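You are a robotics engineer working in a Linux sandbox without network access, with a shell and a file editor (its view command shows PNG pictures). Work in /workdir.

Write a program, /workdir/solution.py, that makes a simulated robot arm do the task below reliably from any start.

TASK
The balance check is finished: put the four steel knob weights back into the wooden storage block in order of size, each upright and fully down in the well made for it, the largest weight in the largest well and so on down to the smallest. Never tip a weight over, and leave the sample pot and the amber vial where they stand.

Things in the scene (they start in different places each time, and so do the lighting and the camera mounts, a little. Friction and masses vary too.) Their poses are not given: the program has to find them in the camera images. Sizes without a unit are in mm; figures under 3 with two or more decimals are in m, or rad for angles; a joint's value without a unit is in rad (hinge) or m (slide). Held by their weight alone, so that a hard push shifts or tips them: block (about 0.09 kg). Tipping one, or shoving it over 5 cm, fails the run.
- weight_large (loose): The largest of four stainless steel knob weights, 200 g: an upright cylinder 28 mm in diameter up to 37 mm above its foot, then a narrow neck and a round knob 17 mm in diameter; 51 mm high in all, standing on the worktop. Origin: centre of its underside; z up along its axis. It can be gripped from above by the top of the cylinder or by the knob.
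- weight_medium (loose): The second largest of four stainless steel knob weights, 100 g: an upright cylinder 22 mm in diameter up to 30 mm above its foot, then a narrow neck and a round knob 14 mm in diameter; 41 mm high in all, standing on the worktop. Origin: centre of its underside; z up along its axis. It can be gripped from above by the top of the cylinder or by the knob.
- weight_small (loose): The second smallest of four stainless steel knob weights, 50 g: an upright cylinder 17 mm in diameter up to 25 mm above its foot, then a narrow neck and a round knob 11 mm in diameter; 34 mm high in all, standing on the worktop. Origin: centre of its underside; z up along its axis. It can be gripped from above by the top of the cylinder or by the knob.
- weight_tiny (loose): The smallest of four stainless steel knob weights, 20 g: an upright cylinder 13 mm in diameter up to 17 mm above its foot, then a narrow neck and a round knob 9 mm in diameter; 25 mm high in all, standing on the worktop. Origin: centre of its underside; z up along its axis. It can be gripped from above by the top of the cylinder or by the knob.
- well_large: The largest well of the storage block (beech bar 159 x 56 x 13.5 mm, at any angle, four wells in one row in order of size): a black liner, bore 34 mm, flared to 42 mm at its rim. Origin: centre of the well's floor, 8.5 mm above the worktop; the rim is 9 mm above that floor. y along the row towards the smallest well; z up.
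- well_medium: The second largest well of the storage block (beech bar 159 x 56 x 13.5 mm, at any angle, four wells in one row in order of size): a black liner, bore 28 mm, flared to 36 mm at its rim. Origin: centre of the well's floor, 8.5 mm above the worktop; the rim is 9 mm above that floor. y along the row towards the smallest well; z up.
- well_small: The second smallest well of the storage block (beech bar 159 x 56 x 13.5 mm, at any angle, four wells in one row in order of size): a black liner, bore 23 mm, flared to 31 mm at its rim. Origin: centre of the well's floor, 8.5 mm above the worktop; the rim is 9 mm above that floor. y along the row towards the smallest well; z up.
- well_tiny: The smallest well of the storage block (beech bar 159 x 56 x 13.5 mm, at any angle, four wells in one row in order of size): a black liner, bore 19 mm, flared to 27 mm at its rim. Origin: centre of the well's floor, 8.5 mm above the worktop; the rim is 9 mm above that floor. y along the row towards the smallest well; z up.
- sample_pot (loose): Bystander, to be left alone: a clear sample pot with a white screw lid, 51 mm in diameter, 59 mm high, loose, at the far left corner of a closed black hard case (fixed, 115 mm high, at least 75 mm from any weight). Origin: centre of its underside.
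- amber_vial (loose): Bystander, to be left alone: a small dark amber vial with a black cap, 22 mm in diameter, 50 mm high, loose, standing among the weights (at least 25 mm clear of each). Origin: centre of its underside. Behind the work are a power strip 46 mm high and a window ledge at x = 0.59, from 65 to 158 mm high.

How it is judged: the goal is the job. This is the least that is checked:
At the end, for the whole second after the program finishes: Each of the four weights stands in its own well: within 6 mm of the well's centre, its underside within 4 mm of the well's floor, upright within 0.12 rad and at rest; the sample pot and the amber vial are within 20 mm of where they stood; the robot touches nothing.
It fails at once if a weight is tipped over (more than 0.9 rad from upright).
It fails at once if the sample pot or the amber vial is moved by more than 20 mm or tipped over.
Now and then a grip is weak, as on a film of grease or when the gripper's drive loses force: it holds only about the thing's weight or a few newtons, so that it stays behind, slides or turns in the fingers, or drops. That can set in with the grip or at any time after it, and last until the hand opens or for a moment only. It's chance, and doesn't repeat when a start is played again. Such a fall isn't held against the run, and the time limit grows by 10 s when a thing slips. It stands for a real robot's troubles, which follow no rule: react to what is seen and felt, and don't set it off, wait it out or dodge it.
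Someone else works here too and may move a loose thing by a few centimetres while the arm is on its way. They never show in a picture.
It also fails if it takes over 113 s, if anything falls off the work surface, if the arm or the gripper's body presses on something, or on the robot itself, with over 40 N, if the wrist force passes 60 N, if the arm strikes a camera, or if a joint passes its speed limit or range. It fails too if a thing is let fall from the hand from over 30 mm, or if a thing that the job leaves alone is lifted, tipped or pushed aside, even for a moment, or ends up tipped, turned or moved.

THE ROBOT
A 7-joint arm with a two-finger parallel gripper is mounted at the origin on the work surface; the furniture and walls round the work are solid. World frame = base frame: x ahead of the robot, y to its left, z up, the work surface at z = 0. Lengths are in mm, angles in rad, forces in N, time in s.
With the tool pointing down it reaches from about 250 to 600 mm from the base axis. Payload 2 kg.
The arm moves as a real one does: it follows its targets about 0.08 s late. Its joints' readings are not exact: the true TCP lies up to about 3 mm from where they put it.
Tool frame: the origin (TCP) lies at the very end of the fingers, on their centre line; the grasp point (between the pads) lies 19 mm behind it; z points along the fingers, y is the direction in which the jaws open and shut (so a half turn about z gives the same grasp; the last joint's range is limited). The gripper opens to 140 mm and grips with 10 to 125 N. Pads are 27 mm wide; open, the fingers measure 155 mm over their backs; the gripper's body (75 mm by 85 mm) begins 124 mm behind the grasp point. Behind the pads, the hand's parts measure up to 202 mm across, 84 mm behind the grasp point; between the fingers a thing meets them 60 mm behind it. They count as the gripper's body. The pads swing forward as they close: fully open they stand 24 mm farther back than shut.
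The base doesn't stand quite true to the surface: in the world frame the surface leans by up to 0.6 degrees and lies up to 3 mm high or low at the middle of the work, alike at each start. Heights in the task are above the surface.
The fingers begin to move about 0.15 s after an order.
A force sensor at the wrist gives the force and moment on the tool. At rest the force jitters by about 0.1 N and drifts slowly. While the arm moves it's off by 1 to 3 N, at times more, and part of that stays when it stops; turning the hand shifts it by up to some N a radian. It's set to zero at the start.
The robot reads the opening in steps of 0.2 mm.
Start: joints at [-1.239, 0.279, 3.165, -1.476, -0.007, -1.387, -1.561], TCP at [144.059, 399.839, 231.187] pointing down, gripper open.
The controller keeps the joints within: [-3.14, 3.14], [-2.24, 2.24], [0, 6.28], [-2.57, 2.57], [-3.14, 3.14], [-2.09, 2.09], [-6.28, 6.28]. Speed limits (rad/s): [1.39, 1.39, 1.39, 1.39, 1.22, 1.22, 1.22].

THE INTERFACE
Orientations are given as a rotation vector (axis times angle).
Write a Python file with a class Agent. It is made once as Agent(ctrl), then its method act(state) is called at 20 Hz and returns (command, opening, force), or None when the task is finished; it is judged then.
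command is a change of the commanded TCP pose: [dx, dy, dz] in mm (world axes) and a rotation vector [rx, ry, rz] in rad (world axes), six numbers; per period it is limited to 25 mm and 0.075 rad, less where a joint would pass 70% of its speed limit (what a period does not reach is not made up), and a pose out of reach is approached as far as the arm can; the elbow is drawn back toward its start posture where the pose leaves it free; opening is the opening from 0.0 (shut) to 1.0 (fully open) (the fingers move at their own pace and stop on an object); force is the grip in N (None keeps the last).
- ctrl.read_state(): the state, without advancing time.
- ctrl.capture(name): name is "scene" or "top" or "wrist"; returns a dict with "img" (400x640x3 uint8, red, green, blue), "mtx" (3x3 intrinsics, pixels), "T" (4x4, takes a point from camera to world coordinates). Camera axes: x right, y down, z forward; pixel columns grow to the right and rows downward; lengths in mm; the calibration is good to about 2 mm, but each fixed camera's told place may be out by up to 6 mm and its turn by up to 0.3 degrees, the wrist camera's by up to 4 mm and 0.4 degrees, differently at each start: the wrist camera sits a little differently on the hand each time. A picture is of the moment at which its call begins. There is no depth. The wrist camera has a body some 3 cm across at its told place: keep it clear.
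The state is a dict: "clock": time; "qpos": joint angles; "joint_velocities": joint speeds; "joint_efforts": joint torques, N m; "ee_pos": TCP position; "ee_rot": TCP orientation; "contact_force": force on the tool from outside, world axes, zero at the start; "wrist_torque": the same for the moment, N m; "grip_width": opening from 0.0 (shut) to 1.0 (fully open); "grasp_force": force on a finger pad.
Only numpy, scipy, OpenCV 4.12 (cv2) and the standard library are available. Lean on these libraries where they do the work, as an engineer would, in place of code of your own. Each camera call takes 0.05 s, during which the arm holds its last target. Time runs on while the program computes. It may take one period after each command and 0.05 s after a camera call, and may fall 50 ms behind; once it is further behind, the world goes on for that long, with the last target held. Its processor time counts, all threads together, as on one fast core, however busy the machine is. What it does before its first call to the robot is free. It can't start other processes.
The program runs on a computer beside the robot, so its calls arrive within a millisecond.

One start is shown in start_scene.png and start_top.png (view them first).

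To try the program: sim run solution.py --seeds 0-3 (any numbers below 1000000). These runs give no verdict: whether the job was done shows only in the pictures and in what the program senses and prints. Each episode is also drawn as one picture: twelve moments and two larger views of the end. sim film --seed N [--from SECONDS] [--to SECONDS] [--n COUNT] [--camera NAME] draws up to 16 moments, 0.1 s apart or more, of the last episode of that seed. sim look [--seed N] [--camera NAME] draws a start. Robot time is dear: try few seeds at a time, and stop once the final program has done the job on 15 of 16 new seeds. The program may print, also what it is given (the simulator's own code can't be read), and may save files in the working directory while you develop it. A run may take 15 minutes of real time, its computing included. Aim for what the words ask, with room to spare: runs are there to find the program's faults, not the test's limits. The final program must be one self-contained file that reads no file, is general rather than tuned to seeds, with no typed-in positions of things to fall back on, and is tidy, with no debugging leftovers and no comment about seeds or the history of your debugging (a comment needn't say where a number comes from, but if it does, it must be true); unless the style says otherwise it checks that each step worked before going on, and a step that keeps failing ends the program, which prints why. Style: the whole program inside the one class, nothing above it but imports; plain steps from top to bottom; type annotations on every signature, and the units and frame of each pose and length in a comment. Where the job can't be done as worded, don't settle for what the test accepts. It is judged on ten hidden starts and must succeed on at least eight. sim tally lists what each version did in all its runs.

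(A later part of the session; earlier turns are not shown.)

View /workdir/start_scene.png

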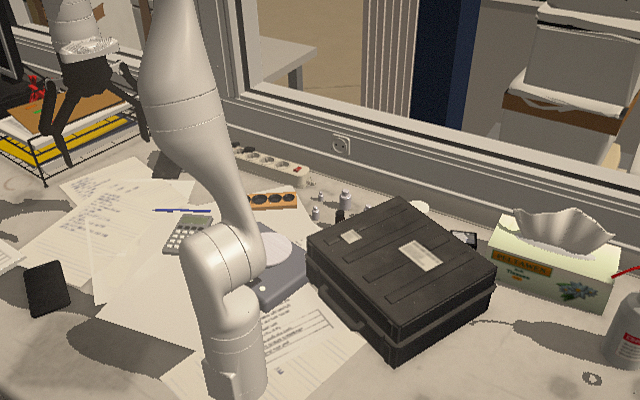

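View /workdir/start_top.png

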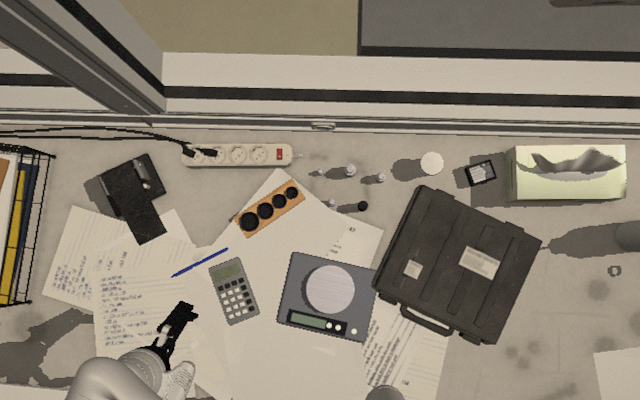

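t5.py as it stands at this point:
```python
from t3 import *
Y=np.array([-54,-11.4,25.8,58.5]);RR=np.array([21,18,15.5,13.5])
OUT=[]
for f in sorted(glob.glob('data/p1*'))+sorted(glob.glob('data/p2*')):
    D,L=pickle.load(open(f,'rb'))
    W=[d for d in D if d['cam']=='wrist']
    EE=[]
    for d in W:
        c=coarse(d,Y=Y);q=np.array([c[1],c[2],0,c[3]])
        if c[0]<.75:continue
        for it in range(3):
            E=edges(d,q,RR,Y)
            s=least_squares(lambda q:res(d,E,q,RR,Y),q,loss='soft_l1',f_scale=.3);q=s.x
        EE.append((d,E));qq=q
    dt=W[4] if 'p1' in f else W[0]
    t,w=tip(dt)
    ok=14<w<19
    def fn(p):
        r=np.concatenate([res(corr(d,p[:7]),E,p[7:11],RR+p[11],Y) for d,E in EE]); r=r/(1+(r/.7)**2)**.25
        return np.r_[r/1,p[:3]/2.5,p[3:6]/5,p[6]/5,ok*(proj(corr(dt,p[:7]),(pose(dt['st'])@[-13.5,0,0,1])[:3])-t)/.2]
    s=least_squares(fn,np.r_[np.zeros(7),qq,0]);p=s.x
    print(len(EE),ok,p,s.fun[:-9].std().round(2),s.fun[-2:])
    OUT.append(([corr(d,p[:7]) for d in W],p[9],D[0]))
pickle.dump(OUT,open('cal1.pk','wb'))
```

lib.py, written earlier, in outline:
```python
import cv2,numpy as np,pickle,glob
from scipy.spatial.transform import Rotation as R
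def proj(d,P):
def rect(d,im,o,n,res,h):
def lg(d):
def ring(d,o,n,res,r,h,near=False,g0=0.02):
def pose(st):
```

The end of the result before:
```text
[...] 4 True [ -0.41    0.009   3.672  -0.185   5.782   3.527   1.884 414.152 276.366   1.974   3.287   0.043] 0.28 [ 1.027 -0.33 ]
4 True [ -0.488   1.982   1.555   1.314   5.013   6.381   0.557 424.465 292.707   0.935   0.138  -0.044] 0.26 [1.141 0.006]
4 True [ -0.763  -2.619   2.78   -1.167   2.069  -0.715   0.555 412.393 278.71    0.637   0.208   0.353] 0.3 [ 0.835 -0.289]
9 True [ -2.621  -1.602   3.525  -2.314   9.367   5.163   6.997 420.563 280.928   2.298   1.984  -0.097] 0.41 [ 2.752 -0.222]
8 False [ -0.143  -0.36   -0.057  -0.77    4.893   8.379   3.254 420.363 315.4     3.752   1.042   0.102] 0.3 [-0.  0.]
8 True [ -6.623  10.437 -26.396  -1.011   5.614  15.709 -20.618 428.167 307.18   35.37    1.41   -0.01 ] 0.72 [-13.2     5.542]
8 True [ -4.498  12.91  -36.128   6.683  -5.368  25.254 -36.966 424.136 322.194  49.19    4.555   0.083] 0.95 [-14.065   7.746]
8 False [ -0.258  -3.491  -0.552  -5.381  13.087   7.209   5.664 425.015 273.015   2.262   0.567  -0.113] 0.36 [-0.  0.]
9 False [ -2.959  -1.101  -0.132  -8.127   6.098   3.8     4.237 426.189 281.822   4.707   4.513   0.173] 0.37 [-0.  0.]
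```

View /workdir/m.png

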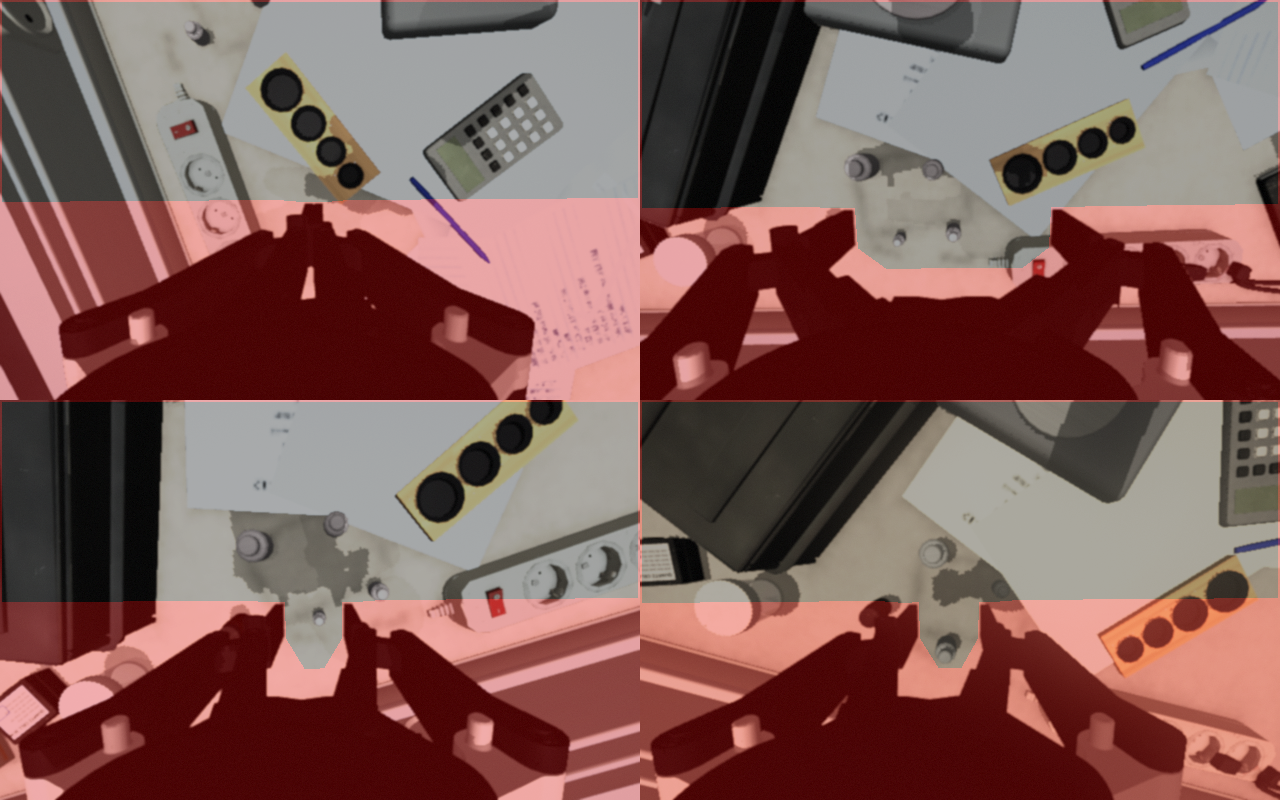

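```bash
cd /workdir; sed -i 's/ok=14<w<19/ok=14<w<19 and abs(t[1]-202)<5/' t5.py; python3 t5.py; cat >> lib.py <<'E'
def field(d,o,n,res,h,g0=0.02,ch=0):
    key=('L',ch)
    if key not in d:
        f=d['img'].astype(np.float32)
        d[key]=np.log(f.mean(2)+10) if ch==0 else cv2.GaussianBlur(np.log((f[...,2]+10)/(f[...,0]+10)),(0,0),.8)
        d['vis']=vis(d)
    I=rect(d,d[key],o,n,res,h);V=rect(d,d['vis'],o,n,res,h)
    gx=cv2.Sobel(I,-1,1,0)/(8*res);gy=cv2.Sobel(I,-1,0,1)/(8*res)
    m=V/np.sqrt(gx*gx+gy*gy+g0*g0)
    return gx*m,gy*m,V
def ring2(d,o,n,res,r,h,near=0,g0=.02,ch=0):
    gx,gy,V=field(d,o,n,res,h,g0,ch)
    k=int(r/res+3);y,x=np.mgrid[-k:k+1,-k:k+1]*res;q=np.hypot(x,y)+1e-6
    w=np.exp(-.5*((q-r)/(0.5*res))**2);w/=w.sum()
    if near:
        c=d['T'][:2,3]-(np.array(o)+np.array(n)*res/2);c/=np.linalg.norm(c)
        w=2*w*((x*c[0]+y*c[1])*near>0)
    return cv2.filter2D(gx,-1,w*x/q)+cv2.filter2D(gy,-1,w*y/q),cv2.filter2D(V,-1,w)
S=[(14,37,8.5,51),(11,30,7,41),(8.5,25,5.5,34),(6.5,17,4.5,25)]
E
cat > t6.py <<'E'
from lib import *
O=pickle.load(open('cal1.pk','rb'));ims=[]
for si,(W,z,top) in enumerate(O):
    o=(380,-20);n=(170,210);print(si)
    for r,h,k,H in S:
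        A=0;B=0
        for d in W[(3 if si>3 else 0):]:
            for sg,rr,hh in((-1,k*.85,H-1),(-1,r*.88,h-.5),(.5,r*1.1,h-2)):
                a,b=ring2(d,o,n,1,rr,z+hh);A=A+sg*a;B=B+abs(sg)*b
        M=A/(B+2);out=[]
        for i in range(4):
            _,v,_,p=cv2.minMaxLoc(M);out.append((round(v,2),p[0]+o[0],p[1]+o[1]));cv2.circle(M,p,15,0,-1)
        print(' ',2*r,out)
E
python3 t6.py
```

```text
3 True [  1.688  -1.534   1.601  -0.445   7.561   6.005   2.339 417.358 322.79    2.449   5.591   0.059] 0.33 [ 0.187 -0.206]
4 True [ -0.41    0.009   3.672  -0.185   5.782   3.527   1.884 414.152 276.366   1.974   3.287   0.043] 0.28 [ 1.027 -0.33 ]
4 True [ -0.488   1.982   1.555   1.314   5.013   6.381   0.557 424.465 292.707   0.935   0.138  -0.044] 0.26 [1.141 0.006]
4 True [ -0.763  -2.619   2.78   -1.167   2.069  -0.715   0.555 412.393 278.71    0.637   0.208   0.353] 0.3 [ 0.835 -0.289]
9 True [ -2.621  -1.602   3.525  -2.314   9.367   5.163   6.997 420.563 280.928   2.298   1.984  -0.097] 0.41 [ 2.752 -0.222]
8 False [ -0.143  -0.36   -0.057  -0.77    4.893   8.379   3.254 420.363 315.4     3.752   1.042   0.102] 0.3 [-0.  0.]
8 False [ -3.435   1.43    0.254  -6.32    9.428   2.389   5.074 424.363 309.502   2.092   1.424  -0.069] 0.36 [-0.  0.]
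8 False [ -0.622  -1.575  -0.244  -3.483   6.605   1.138   4.706 416.666 325.728   4.083   4.581  -0.076] 0.34 [-0.  0.]
8 False [ -0.258  -3.491  -0.552  -5.381  13.087   7.209   5.664 425.015 273.015   2.262   0.567  -0.113] 0.36 [-0.  0.]
9 False [ -2.959  -1.101  -0.132  -8.127   6.098   3.8     4.237 426.189 281.822   4.707   4.513   0.173] 0.37 [-0.  0.]
0
  28 [(0.53, 425, 60), (0.15, 466, 43), (0.14, 397, 82), (0.13, 519, 118)]
  22 [(0.37, 517, 98), (0.28, 428, 57), (0.16, 433, 86), (0.15, 469, 45)]
  17.0 [(0.22, 521, 96), (0.22, 501, 15), (0.21, 427, 57), (0.19, 512, 81)]
  13.0 [(0.28, 440, 134), (0.22, 417, 86), (0.22, 407, 59), (0.21, 515, 82)]
1
  28 [(0.36, 411, 82), (0.17, 415, 55), (0.16, 510, 116), (0.15, 438, 78)]
  22 [(0.28, 509, 162), (0.24, 412, 80), (0.19, 511, 79), (0.17, 415, 63)]
  17.0 [(0.25, 517, 96), (0.25, 511, 81), (0.21, 410, 76), (0.2, 511, 161)]
  13.0 [(0.34, 516, 160), (0.32, 442, 131), (0.23, 513, 81), (0.21, 411, 101)]
2
  28 [(0.5, 512, 95), (0.16, 485, 82), (0.15, 414, 57), (0.15, 480, 102)]
  22 [(0.32, 442, 134), (0.19, 517, 94), (0.19, 412, 63), (0.18, 417, 79)]
  17.0 [(0.29, 444, 133), (0.26, 429, 59), (0.26, 521, 95), (0.24, 418, 79)]
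  13.0 [(0.3, 507, 91), (0.25, 444, 129), (0.23, 453, 145), (0.22, 417, 82)]
3
  28 [(0.42, 458, 123), (0.22, 469, 36), (0.19, 434, 108), (0.18, 436, 93)]
  22 [(0.33, 510, 100), (0.22, 435, 120), (0.22, 474, 32), (0.18, 459, 121)]
  17.0 [(0.36, 429, 63), (0.26, 417, 79), (0.21, 516, 86), (0.21, 463, 119)]
  13.0 [(0.31, 429, 60), (0.25, 451, 124), (0.23, 417, 82), (0.23, 505, 103)]
4
  28 [(0.52, 433, 62), (0.15, 515, 152), (0.15, 481, 154), (0.15, 507, 138)]
  22 [(0.32, 437, 136), (0.19, 500, 21), (0.19, 435, 58), (0.17, 481, 154)]
  17.0 [(0.36, 507, 157), (0.24, 437, 137), (0.23, 499, 21), (0.19, 505, 140)]
  13.0 [(0.34, 515, 96), (0.3, 510, 158), (0.21, 431, 53), (0.21, 417, 78)]
5
  28 [(0.3, 506, 95), (0.23, 480, 155), (0.18, 508, 140), (0.18, 519, 163)]
  22 [(0.25, 440, 129), (0.21, 484, 157), (0.19, 509, 71), (0.18, 501, 42)]
  17.0 [(0.21, 500, 23), (0.2, 501, 8), (0.2, 441, 130), (0.2, 487, 160)]
  13.0 [(0.28, 501, 99), (0.22, 503, 23), (0.22, 417, 75), (0.21, 513, 69)]
6
  28 [(0.39, 492, 31), (0.18, 519, 156), (0.13, 477, 154), (0.13, 508, 135)]
  22 [(0.48, 423, 59), (0.22, 515, 82), (0.2, 514, 100), (0.18, 521, 151)]
  17.0 [(0.29, 499, 27), (0.26, 423, 56), (0.26, 511, 159), (0.23, 516, 99)]
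  13.0 [(0.3, 513, 160), (0.25, 502, 27), (0.24, 485, 30), (0.23, 514, 97)]
7
  28 [(0.51, 448, 139), (0.17, 513, 141), (0.17, 515, 111), (0.15, 504, 77)]
  22 [(0.5, 432, 59), (0.22, 506, 91), (0.21, 516, 107), (0.2, 511, 74)]
  17.0 [(0.37, 493, 25), (0.26, 506, 91), (0.26, 433, 55), (0.24, 510, 74)]
  13.0 [(0.29, 509, 161), (0.24, 518, 104), (0.23, 490, 25), (0.2, 510, 88)]
8
  28 [(0.52, 428, 57), (0.15, 508, 143), (0.14, 510, 85), (0.14, 497, 23)]
  22 [(0.26, 428, 52), (0.21, 507, 163), (0.17, 514, 87), (0.16, 494, 70)]
  17.0 [(0.29, 443, 132), (0.25, 425, 50), (0.21, 509, 163), (0.2, 497, 70)]
  13.0 [(0.27, 501, 161), (0.25, 526, 156), (0.23, 495, 68), (0.23, 443, 130)]
9
  28 [(0.33, 473, 14), (0.16, 509, 81), (0.14, 518, 158), (0.14, 508, 143)]
  22 [(0.4, 430, 65), (0.22, 514, 83), (0.17, 509, 116), (0.14, 504, 142)]
  17.0 [(0.32, 510, 162), (0.23, 433, 64), (0.22, 515, 84), (0.19, 516, 116)]
  13.0 [(0.28, 514, 163), (0.23, 437, 134), (0.22, 516, 114), (0.21, 467, 17)]
```

```bash
cd /workdir; cat > t7.py <<'E'
from lib import *
O=pickle.load(open('cal1.pk','rb'))
A,B,C,D,E=(428,60),(440,133),(512,96),(508,161),(498,22)
LAB=[[(425,60),(517,98),(439,134),D,E],[(411,82),(509,162),E,(442,131),C],[(512,95),(442,134),(503,22),D,A],[(458,123),(510,100),(429,63),E,D],
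[(433,62),(437,136),(507,157),(515,96),E],[(506,95),(440,129),D,A,E],[(492,31),(423,59),(511,159),B,C],[(448,139),(432,59),(493,25),(509,161),C],[(428,57),(507,163),E,C,B],[(473,14),(430,65),(510,162),(437,134),C]]
rows=[]
for si,(W,z,top) in enumerate(O):
    row=[]
    for k,(r,h,kn,H) in enumerate(S):
        p=np.array(LAB[si][k]);o=p-12;n=(49,49);Aa=0;Bb=0
        V=W[(3 if si>3 and k==0 else 0):]
        o=p-30;n=(121,121)
        for d in V:
            for sg,rr,hh in((-1,kn*.85,H-1),(-1,r*.88,h-.5),(.5,r*1.1,h-2)):
                a,b=ring2(d,o,n,.5,rr,z+hh);Aa=Aa+sg*a;Bb=Bb+abs(sg)*b
        M=(Aa/(Bb+2))[36:85,36:85];_,v,_,q=cv2.minMaxLoc(M);p=p-12+np.array(q)*.5;LAB[si][k]=p
        V=[d for d in V if rect(d,vis(d),p-8,(16,16),1,z+h).min()>.9]
        for d in (V*3)[-4:] if V else W[:4]:
            I=rect(d,d['img'],p-18,(108,108),1/3,z+H)[...,::-1].astype(float);I=((I-I.min())/(I.max()-I.min())*255).astype(np.uint8).copy()
            cv2.circle(I,(54,54),1,(0,0,255),-1);row.append(I)
    rows.append(np.hstack(row))
cv2.imwrite('m.png',np.vstack(rows));pickle.dump(LAB,open('lab.pk','wb'))
E
python3 t7.py
```

View /workdir/m.png

```text
Traceback (most recent call last):
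  File "/workdir/t7.py", line 22, in <module>
    cv2.imwrite('m.png',np.vstack(rows));pickle.dump(LAB,open('lab.pk','wb'))
                        ~~~~~~~~~^^^^^^
ValueError: all the input array dimensions except for the concatenation axis must match exactly, but along dimension 1, the array at index 0 has size 1620 and the array at index 1 has size 1512
```

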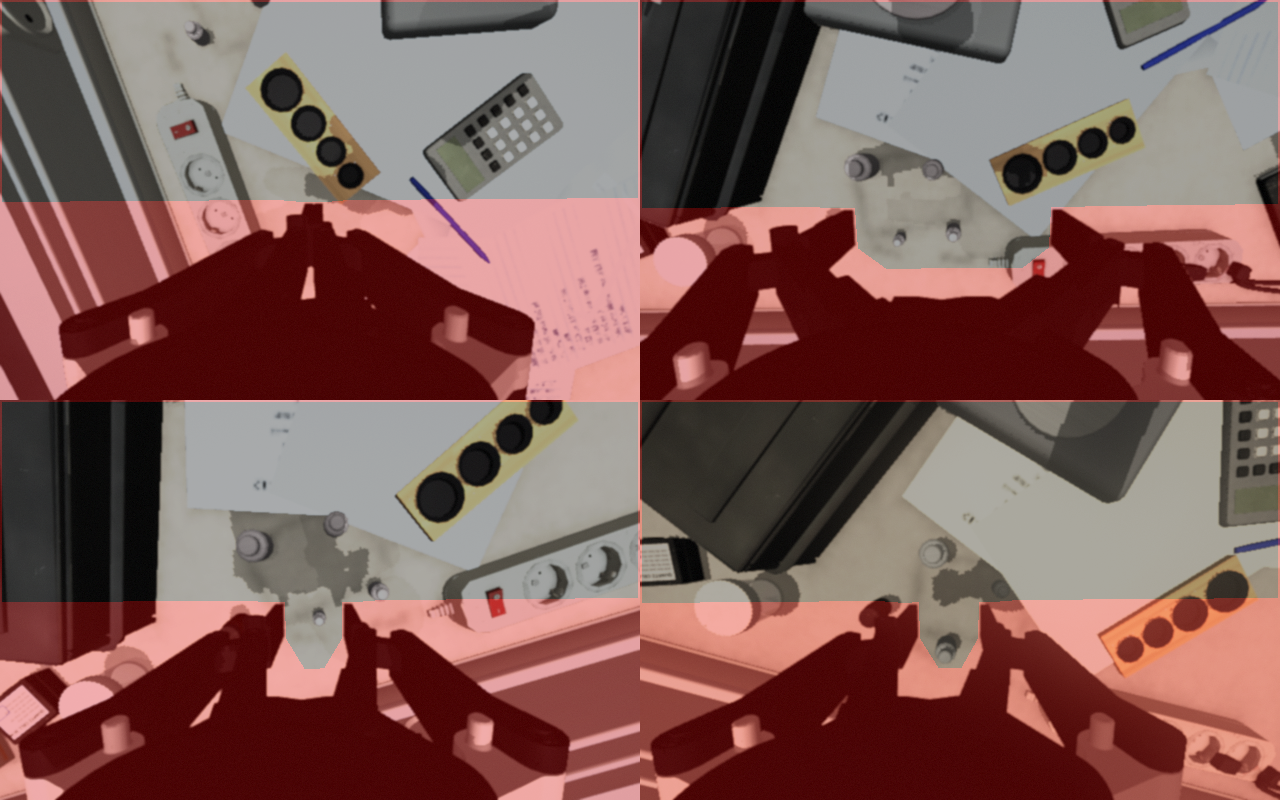

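```bash
cd /workdir; sed -i 's/(V\*3)\[-4:\]/(V*4)[-4:]/' t7.py; python3 t7.py
```

View /workdir/m.png

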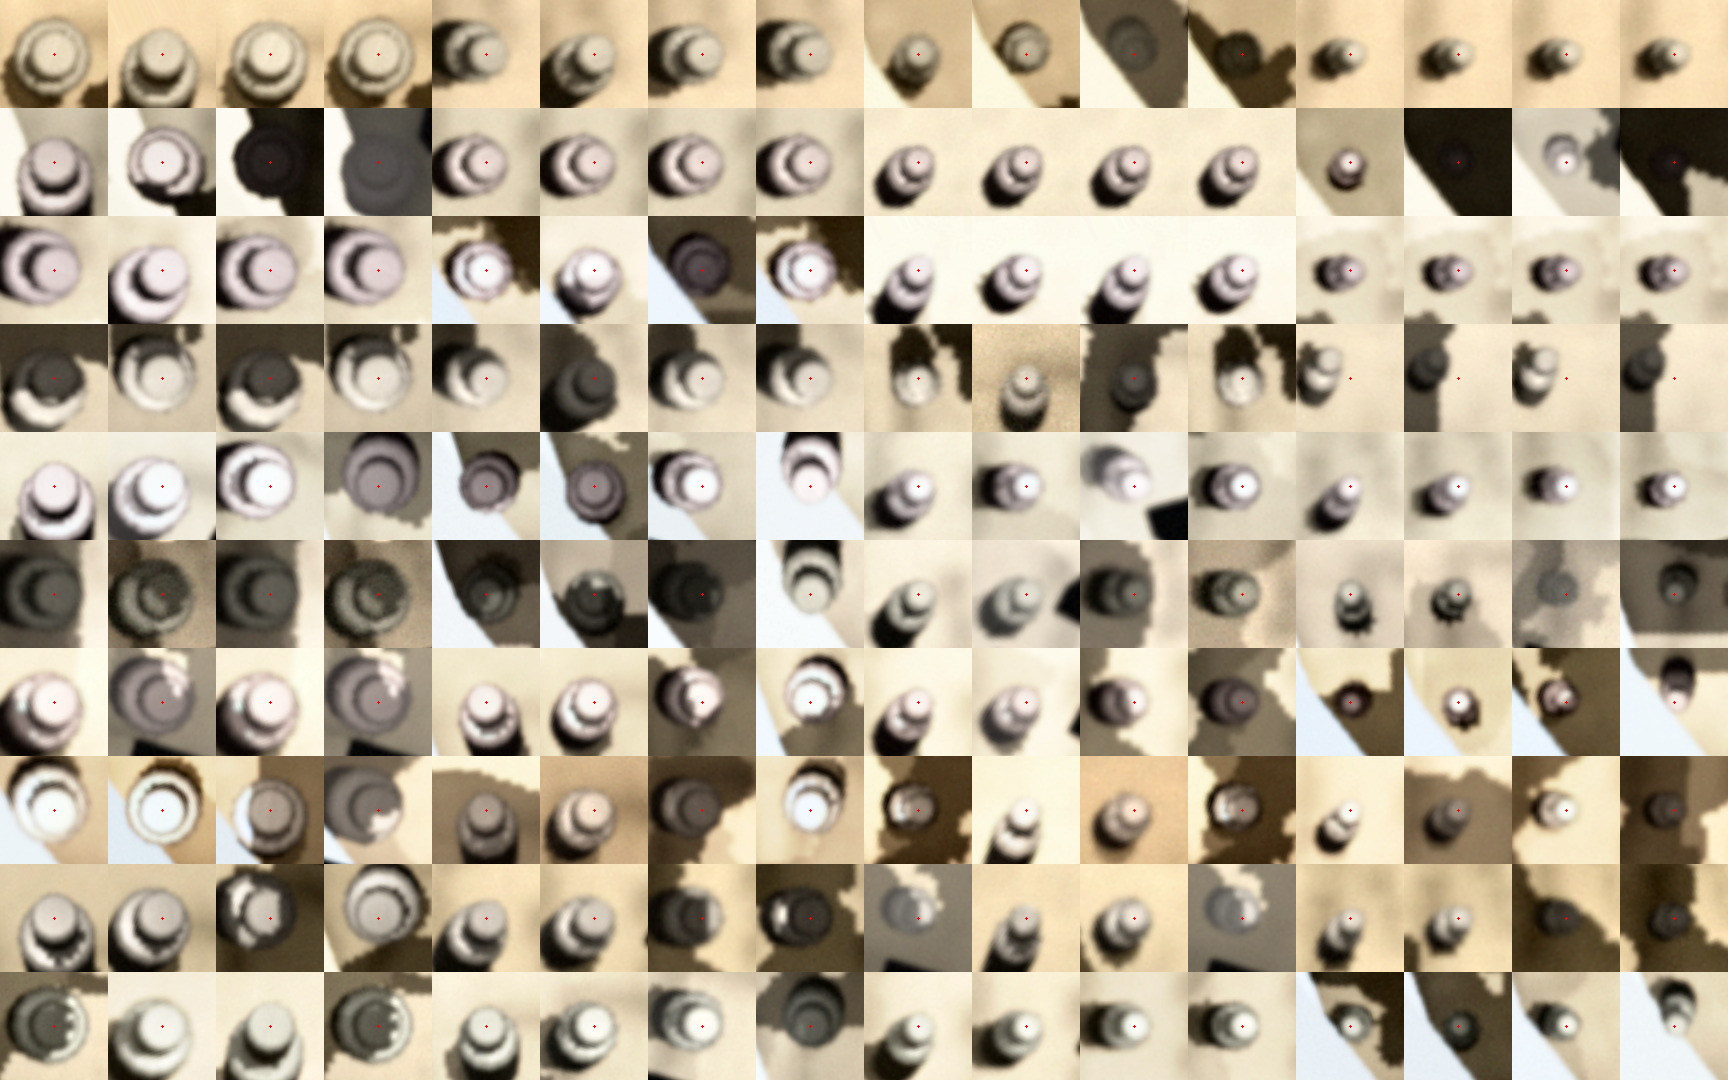

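```bash
cd /workdir; cat >> lib.py <<'E'
def prep(d,g0=.02,c0=.008):
    f=d['img'].astype(np.float32)+10;v=vis(d);out=[]
    for I,g in((np.log(f.mean(2)),g0),(cv2.GaussianBlur(np.log(f[...,2]/f[...,1]),(0,0),.8),c0)):
        gx=cv2.Sobel(I,-1,1,0)/8;gy=cv2.Sobel(I,-1,0,1)/8;m=v/np.sqrt(gx*gx+gy*gy+g*g)
        Rm=d['T'][:2,:2].astype(np.float32)
        out+=[(Rm[0,0]*gx+Rm[0,1]*gy)*m,(Rm[1,0]*gx+Rm[1,1]*gy)*m]
    d['F']=np.dstack(out);d['vis']=v
NA=24
AN=np.arange(NA)*2*np.pi/NA;NN=np.c_[np.cos(AN),np.sin(AN)].astype(np.float32)
def ringf(d,xy,r,z):
    T=d['T'];M=d['mtx']@T[:3,:3].T
    a=((np.c_[xy,np.full(len(xy),z)]-T[:3,3])@M.T).astype(np.float32);b=(r*NN@M[:,:2].T).astype(np.float32)
    w=a[:,2:]+b[:,2];u=(a[:,:1]+b[:,0])/w;v=(a[:,1:2]+b[:,1])/w
    F=cv2.remap(d['F'],u,v,cv2.INTER_LINEAR)
    gn=F[...,0]*NN[:,0]+F[...,1]*NN[:,1];gt=F[...,0]*NN[:,1]-F[...,1]*NN[:,0];cn=F[...,2]*NN[:,0]+F[...,3]*NN[:,1]
    c=np.clip(((T[:2,3]-xy)/(T[2,3]-z)).astype(np.float32)@NN.T/.25,-1,1)
    return np.stack([gn.mean(1),(gn*c).mean(1),np.abs(gt).mean(1),cn.mean(1),np.abs(gn).mean(1)],1)
RINGS=[(l,b) for l,bs in((0,(-2,0,2)),(1,(-2,0,2)),(2,(-3,-2,-1,0,1,2,4)),(3,(-3,-2,-1,0,1,2))) for b in bs]
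def lev(k,l):
    r,h,kn,H=S[k];return[(r,0),(r,h/2),(r,h-1),(kn,H-2)][l]
def feats(d,k,xy,z):
    return np.hstack([ringf(d,xy,lev(k,l)[0]+b,z+lev(k,l)[1]) for l,b in RINGS])
def seen(d,k,xy,z):
    u=proj(d,np.c_[xy,np.full(len(xy),z+S[k][1])]).astype(np.float32)
    return cv2.remap(cv2.blur(d['vis'],(15,15)),u[:,:1],u[:,1:],cv2.INTER_LINEAR)[:,0]
E
cat > t8.py <<'E'
from lib import *
from scipy.optimize import minimize
O=pickle.load(open('cal1.pk','rb'));LAB=pickle.load(open('lab.pk','rb'))
LAB[3][3]=LAB[3][3]+[-7,-6]
rng=np.random.default_rng(0)
for W,z,t in O:
    for d in W:prep(d)
G=np.mgrid[370:560:1.5,-30:210:1.5].reshape(2,-1).T
names=[(l,b,t) for l,b in RINGS for t in 'n nc |t| chr |n|'.split()]
w=np.zeros(len(names));w[names.index((3,-1,'n'))]=-5;w[names.index((2,-1,'n'))]=-5
loc=np.mgrid[-2:2.1:.25,-2:2.1:.25].reshape(2,-1).T
GR=[]
def views(si,k):
    W,z,t=O[si];return [d for d in W[(3 if si>3 and k==0 else 0):] if seen(d,k,np.array([LAB[si][k]]),z)[0]>.9]
def build(w):
    GR=[]
    for si,(W,z,t) in enumerate(O):
        for k in range(4):
            V=views(si,k)
            if not V:continue
            p=LAB[si][k]+loc;LAB[si][k]=p[sum(feats(d,k,p,z)@w for d in V).argmax()];p=LAB[si][k]
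            for d in V:
                g=G[(np.hypot(*(G-p).T)>2.2)];F=feats(d,k,g,z);i=np.r_[np.argsort(-F@w)[:400],rng.choice(len(g),200)]
                GR.append((si,k,np.vstack([feats(d,k,p[None],z),F[i]])))
    return GR
def train(X,idx,w0,l1):
    X=X[...,idx];n=len(idx)
    def f(p):
        w=(p[:n]-p[n:]).astype(np.float32);s=X@w;s-=s.max(1,keepdims=True);e=np.exp(s);Z=e.sum(1);P=e/Z[:,None]
        g=(np.einsum('ij,ijk->k',P,X)-X[:,0].sum(0))/len(X)+2e-4*w
        return (np.log(Z)-s[:,0]).mean()+l1*p.sum()+1e-4*w@w,np.r_[g+l1,-g+l1].astype(float)
    r=minimize(f,np.r_[w0[idx].clip(0),(-w0[idx]).clip(0)],jac=True,bounds=[(0,None)]*2*n,method='L-BFGS-B',options=dict(maxiter=150))
    w=np.zeros(len(names));w[idx]=r.x[:n]-r.x[n:];return w
X=None
for it in range(4):
    GR=build(w);Xn=np.array([g[2] for g in GR]);ks=np.array([g[1] for g in GR])
    s=Xn@w;print('top1',[((s.argmax(1)==0)[ks==k].mean().round(2),(ks==k).sum()) for k in range(4)])
    X=Xn if X is None or len(X)!=len(Xn) else np.concatenate([Xn,X[:,1:600]],1)
    w=train(X,np.arange(len(w)),w,.004)
print([(names[i],w[i].round(1)) for i in np.nonzero(w)[0]])
pickle.dump((X,ks,w,LAB),open('tr.pk','wb'))
idx=list(np.nonzero(w)[0])
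while len(idx)>7:
    idx.remove(min(idx,key=lambda i:abs(w[i])*X[...,i].std()));w=train(X,np.array(idx),w,0)
    if len(idx) in(20,16,13,11,9,7):
        s=X@w;print(len(idx),[(s.argmax(1)==0)[ks==k].mean().round(2) for k in range(4)],[(names[i],float(w[i].round(1))) for i in idx])
E
time python3 t8.py
```

```text
top1 [(np.float64(0.74), np.int64(35)), (np.float64(0.5), np.int64(54)), (np.float64(0.2), np.int64(35)), (np.float64(0.07), np.int64(44))]
top1 [(np.float64(1.0), np.int64(35)), (np.float64(1.0), np.int64(54)), (np.float64(0.97), np.int64(35)), (np.float64(1.0), np.int64(44))]
top1 [(np.float64(1.0), np.int64(35)), (np.float64(1.0), np.int64(54)), (np.float64(1.0), np.int64(35)), (np.float64(1.0), np.int64(44))]
top1 [(np.float64(1.0), np.int64(35)), (np.float64(1.0), np.int64(54)), (np.float64(1.0), np.int64(35)), (np.float64(1.0), np.int64(44))]
[((0, -2, 'chr'), np.float64(-2.4)), ((0, 0, 'n'), np.float64(2.2)), ((0, 0, 'chr'), np.float64(-1.3)), ((1, -2, 'n'), np.float64(-2.6)), ((1, 0, 'n'), np.float64(1.0)), ((1, 0, 'chr'), np.float64(-1.7)), ((1, 2, 'n'), np.float64(2.4)), ((2, -2, 'n'), np.float64(-0.0)), ((2, -1, 'n'), np.float64(-0.2)), ((2, -1, 'chr'), np.float64(-1.8)), ((2, 0, 'nc'), np.float64(-1.7)), ((2, 0, 'chr'), np.float64(-1.4)), ((3, -3, '|t|'), np.float64(-0.6)), ((3, -2, 'n'), np.float64(-4.4)), ((3, -2, 'chr'), np.float64(-0.4)), ((3, -2, '|n|'), np.float64(4.4)), ((3, -1, 'n'), np.float64(-1.0)), ((3, 1, 'n'), np.float64(3.4))]
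16 [np.float64(1.0), np.float64(1.0), np.float64(1.0), np.float64(1.0)] [((0, -2, 'chr'), -2.6), ((0, 0, 'n'), 2.3), ((0, 0, 'chr'), -2.6), ((1, -2, 'n'), -2.9), ((1, 0, 'n'), 2.6), ((1, 2, 'n'), 4.2), ((2, -1, 'n'), -2.2), ((2, -1, 'chr'), -2.6), ((2, 0, 'nc'), -3.1), ((2, 0, 'chr'), -2.4), ((3, -3, '|t|'), -2.8), ((3, -2, 'n'), -3.7), ((3, -2, 'chr'), -2.3), ((3, -2, '|n|'), 4.4), ((3, -1, 'n'), -2.5), ((3, 1, 'n'), 4.1)]
13 [np.float64(1.0), np.float64(1.0), np.float64(1.0), np.float64(1.0)] [((0, -2, 'chr'), -3.4), ((0, 0, 'n'), 2.8), ((0, 0, 'chr'), -4.2), ((1, -2, 'n'), -3.3), ((1, 0, 'n'), 2.7), ((1, 2, 'n'), 4.3), ((2, -1, 'n'), -2.1), ((2, -1, 'chr'), -3.8), ((3, -3, '|t|'), -3.7), ((3, -2, 'n'), -3.5), ((3, -2, '|n|'), 4.8), ((3, -1, 'n'), -2.6), ((3, 1, 'n'), 4.7)]
11 [np.float64(1.0), np.float64(1.0), np.float64(1.0), np.float64(1.0)] [((0, -2, 'chr'), -4.0), ((0, 0, 'n'), 3.9), ((0, 0, 'chr'), -4.1), ((1, -2, 'n'), -3.5), ((1, 2, 'n'), 4.2), ((2, -1, 'chr'), -4.0), ((3, -3, '|t|'), -4.0), ((3, -2, 'n'), -4.1), ((3, -2, '|n|'), 5.4), ((3, -1, 'n'), -2.4), ((3, 1, 'n'), 5.2)]
9 [np.float64(1.0), np.float64(1.0), np.float64(1.0), np.float64(1.0)] [((0, -2, 'chr'), -5.1), ((0, 0, 'n'), 3.5), ((1, -2, 'n'), -4.3), ((1, 2, 'n'), 4.2), ((2, -1, 'chr'), -5.1), ((3, -3, '|t|'), -5.1), ((3, -2, 'n'), -4.8), ((3, -2, '|n|'), 6.4), ((3, 1, 'n'), 5.0)]
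7 [np.float64(1.0), np.float64(1.0), np.float64(1.0), np.float64(1.0)] [((0, -2, 'chr'), -9.3), ((1, -2, 'n'), -4.1), ((1, 2, 'n'), 7.4), ((3, -3, '|t|'), -6.3), ((3, -2, 'n'), -5.2), ((3, -2, '|n|'), 7.1), ((3, 1, 'n'), 5.8)]

real	4m19.781s
user	14m55.846s
sys	1m4.828s
```

```bash
cd /workdir; cat > t9.py <<'E'
from lib import *
O=pickle.load(open('cal1.pk','rb'));I=[]
for si,vi,h in((8,1,40),(8,1,0),(8,None,40),(1,0,40),(0,0,15),(4,2,40)):
    W,z,top=O[si];d=top if vi is None else W[vi]
    im=rect(d,d['img'],(250,-100),(360*1,520),1,h)[...,::-1].copy();im=cv2.resize(im,None,fx=1.7,fy=1.7)
    for x in range(250,610,50):cv2.line(im,(int((x-250)*1.7),0),(int((x-250)*1.7),999),(0,0,255),1);cv2.putText(im,str(x),(int((x-250)*1.7),12),0,.45,(255,0,0))
    for y in range(-100,420,50):cv2.line(im,(0,int((y+100)*1.7)),(999,int((y+100)*1.7)),(0,0,255),1);cv2.putText(im,str(y),(0,int((y+100)*1.7)),0,.45,(255,0,0))
    I.append(im)
cv2.imwrite('m.png',np.vstack([np.hstack(I[:3]),np.hstack(I[3:])]))
E
python3 t9.py
```

View /workdir/m.png

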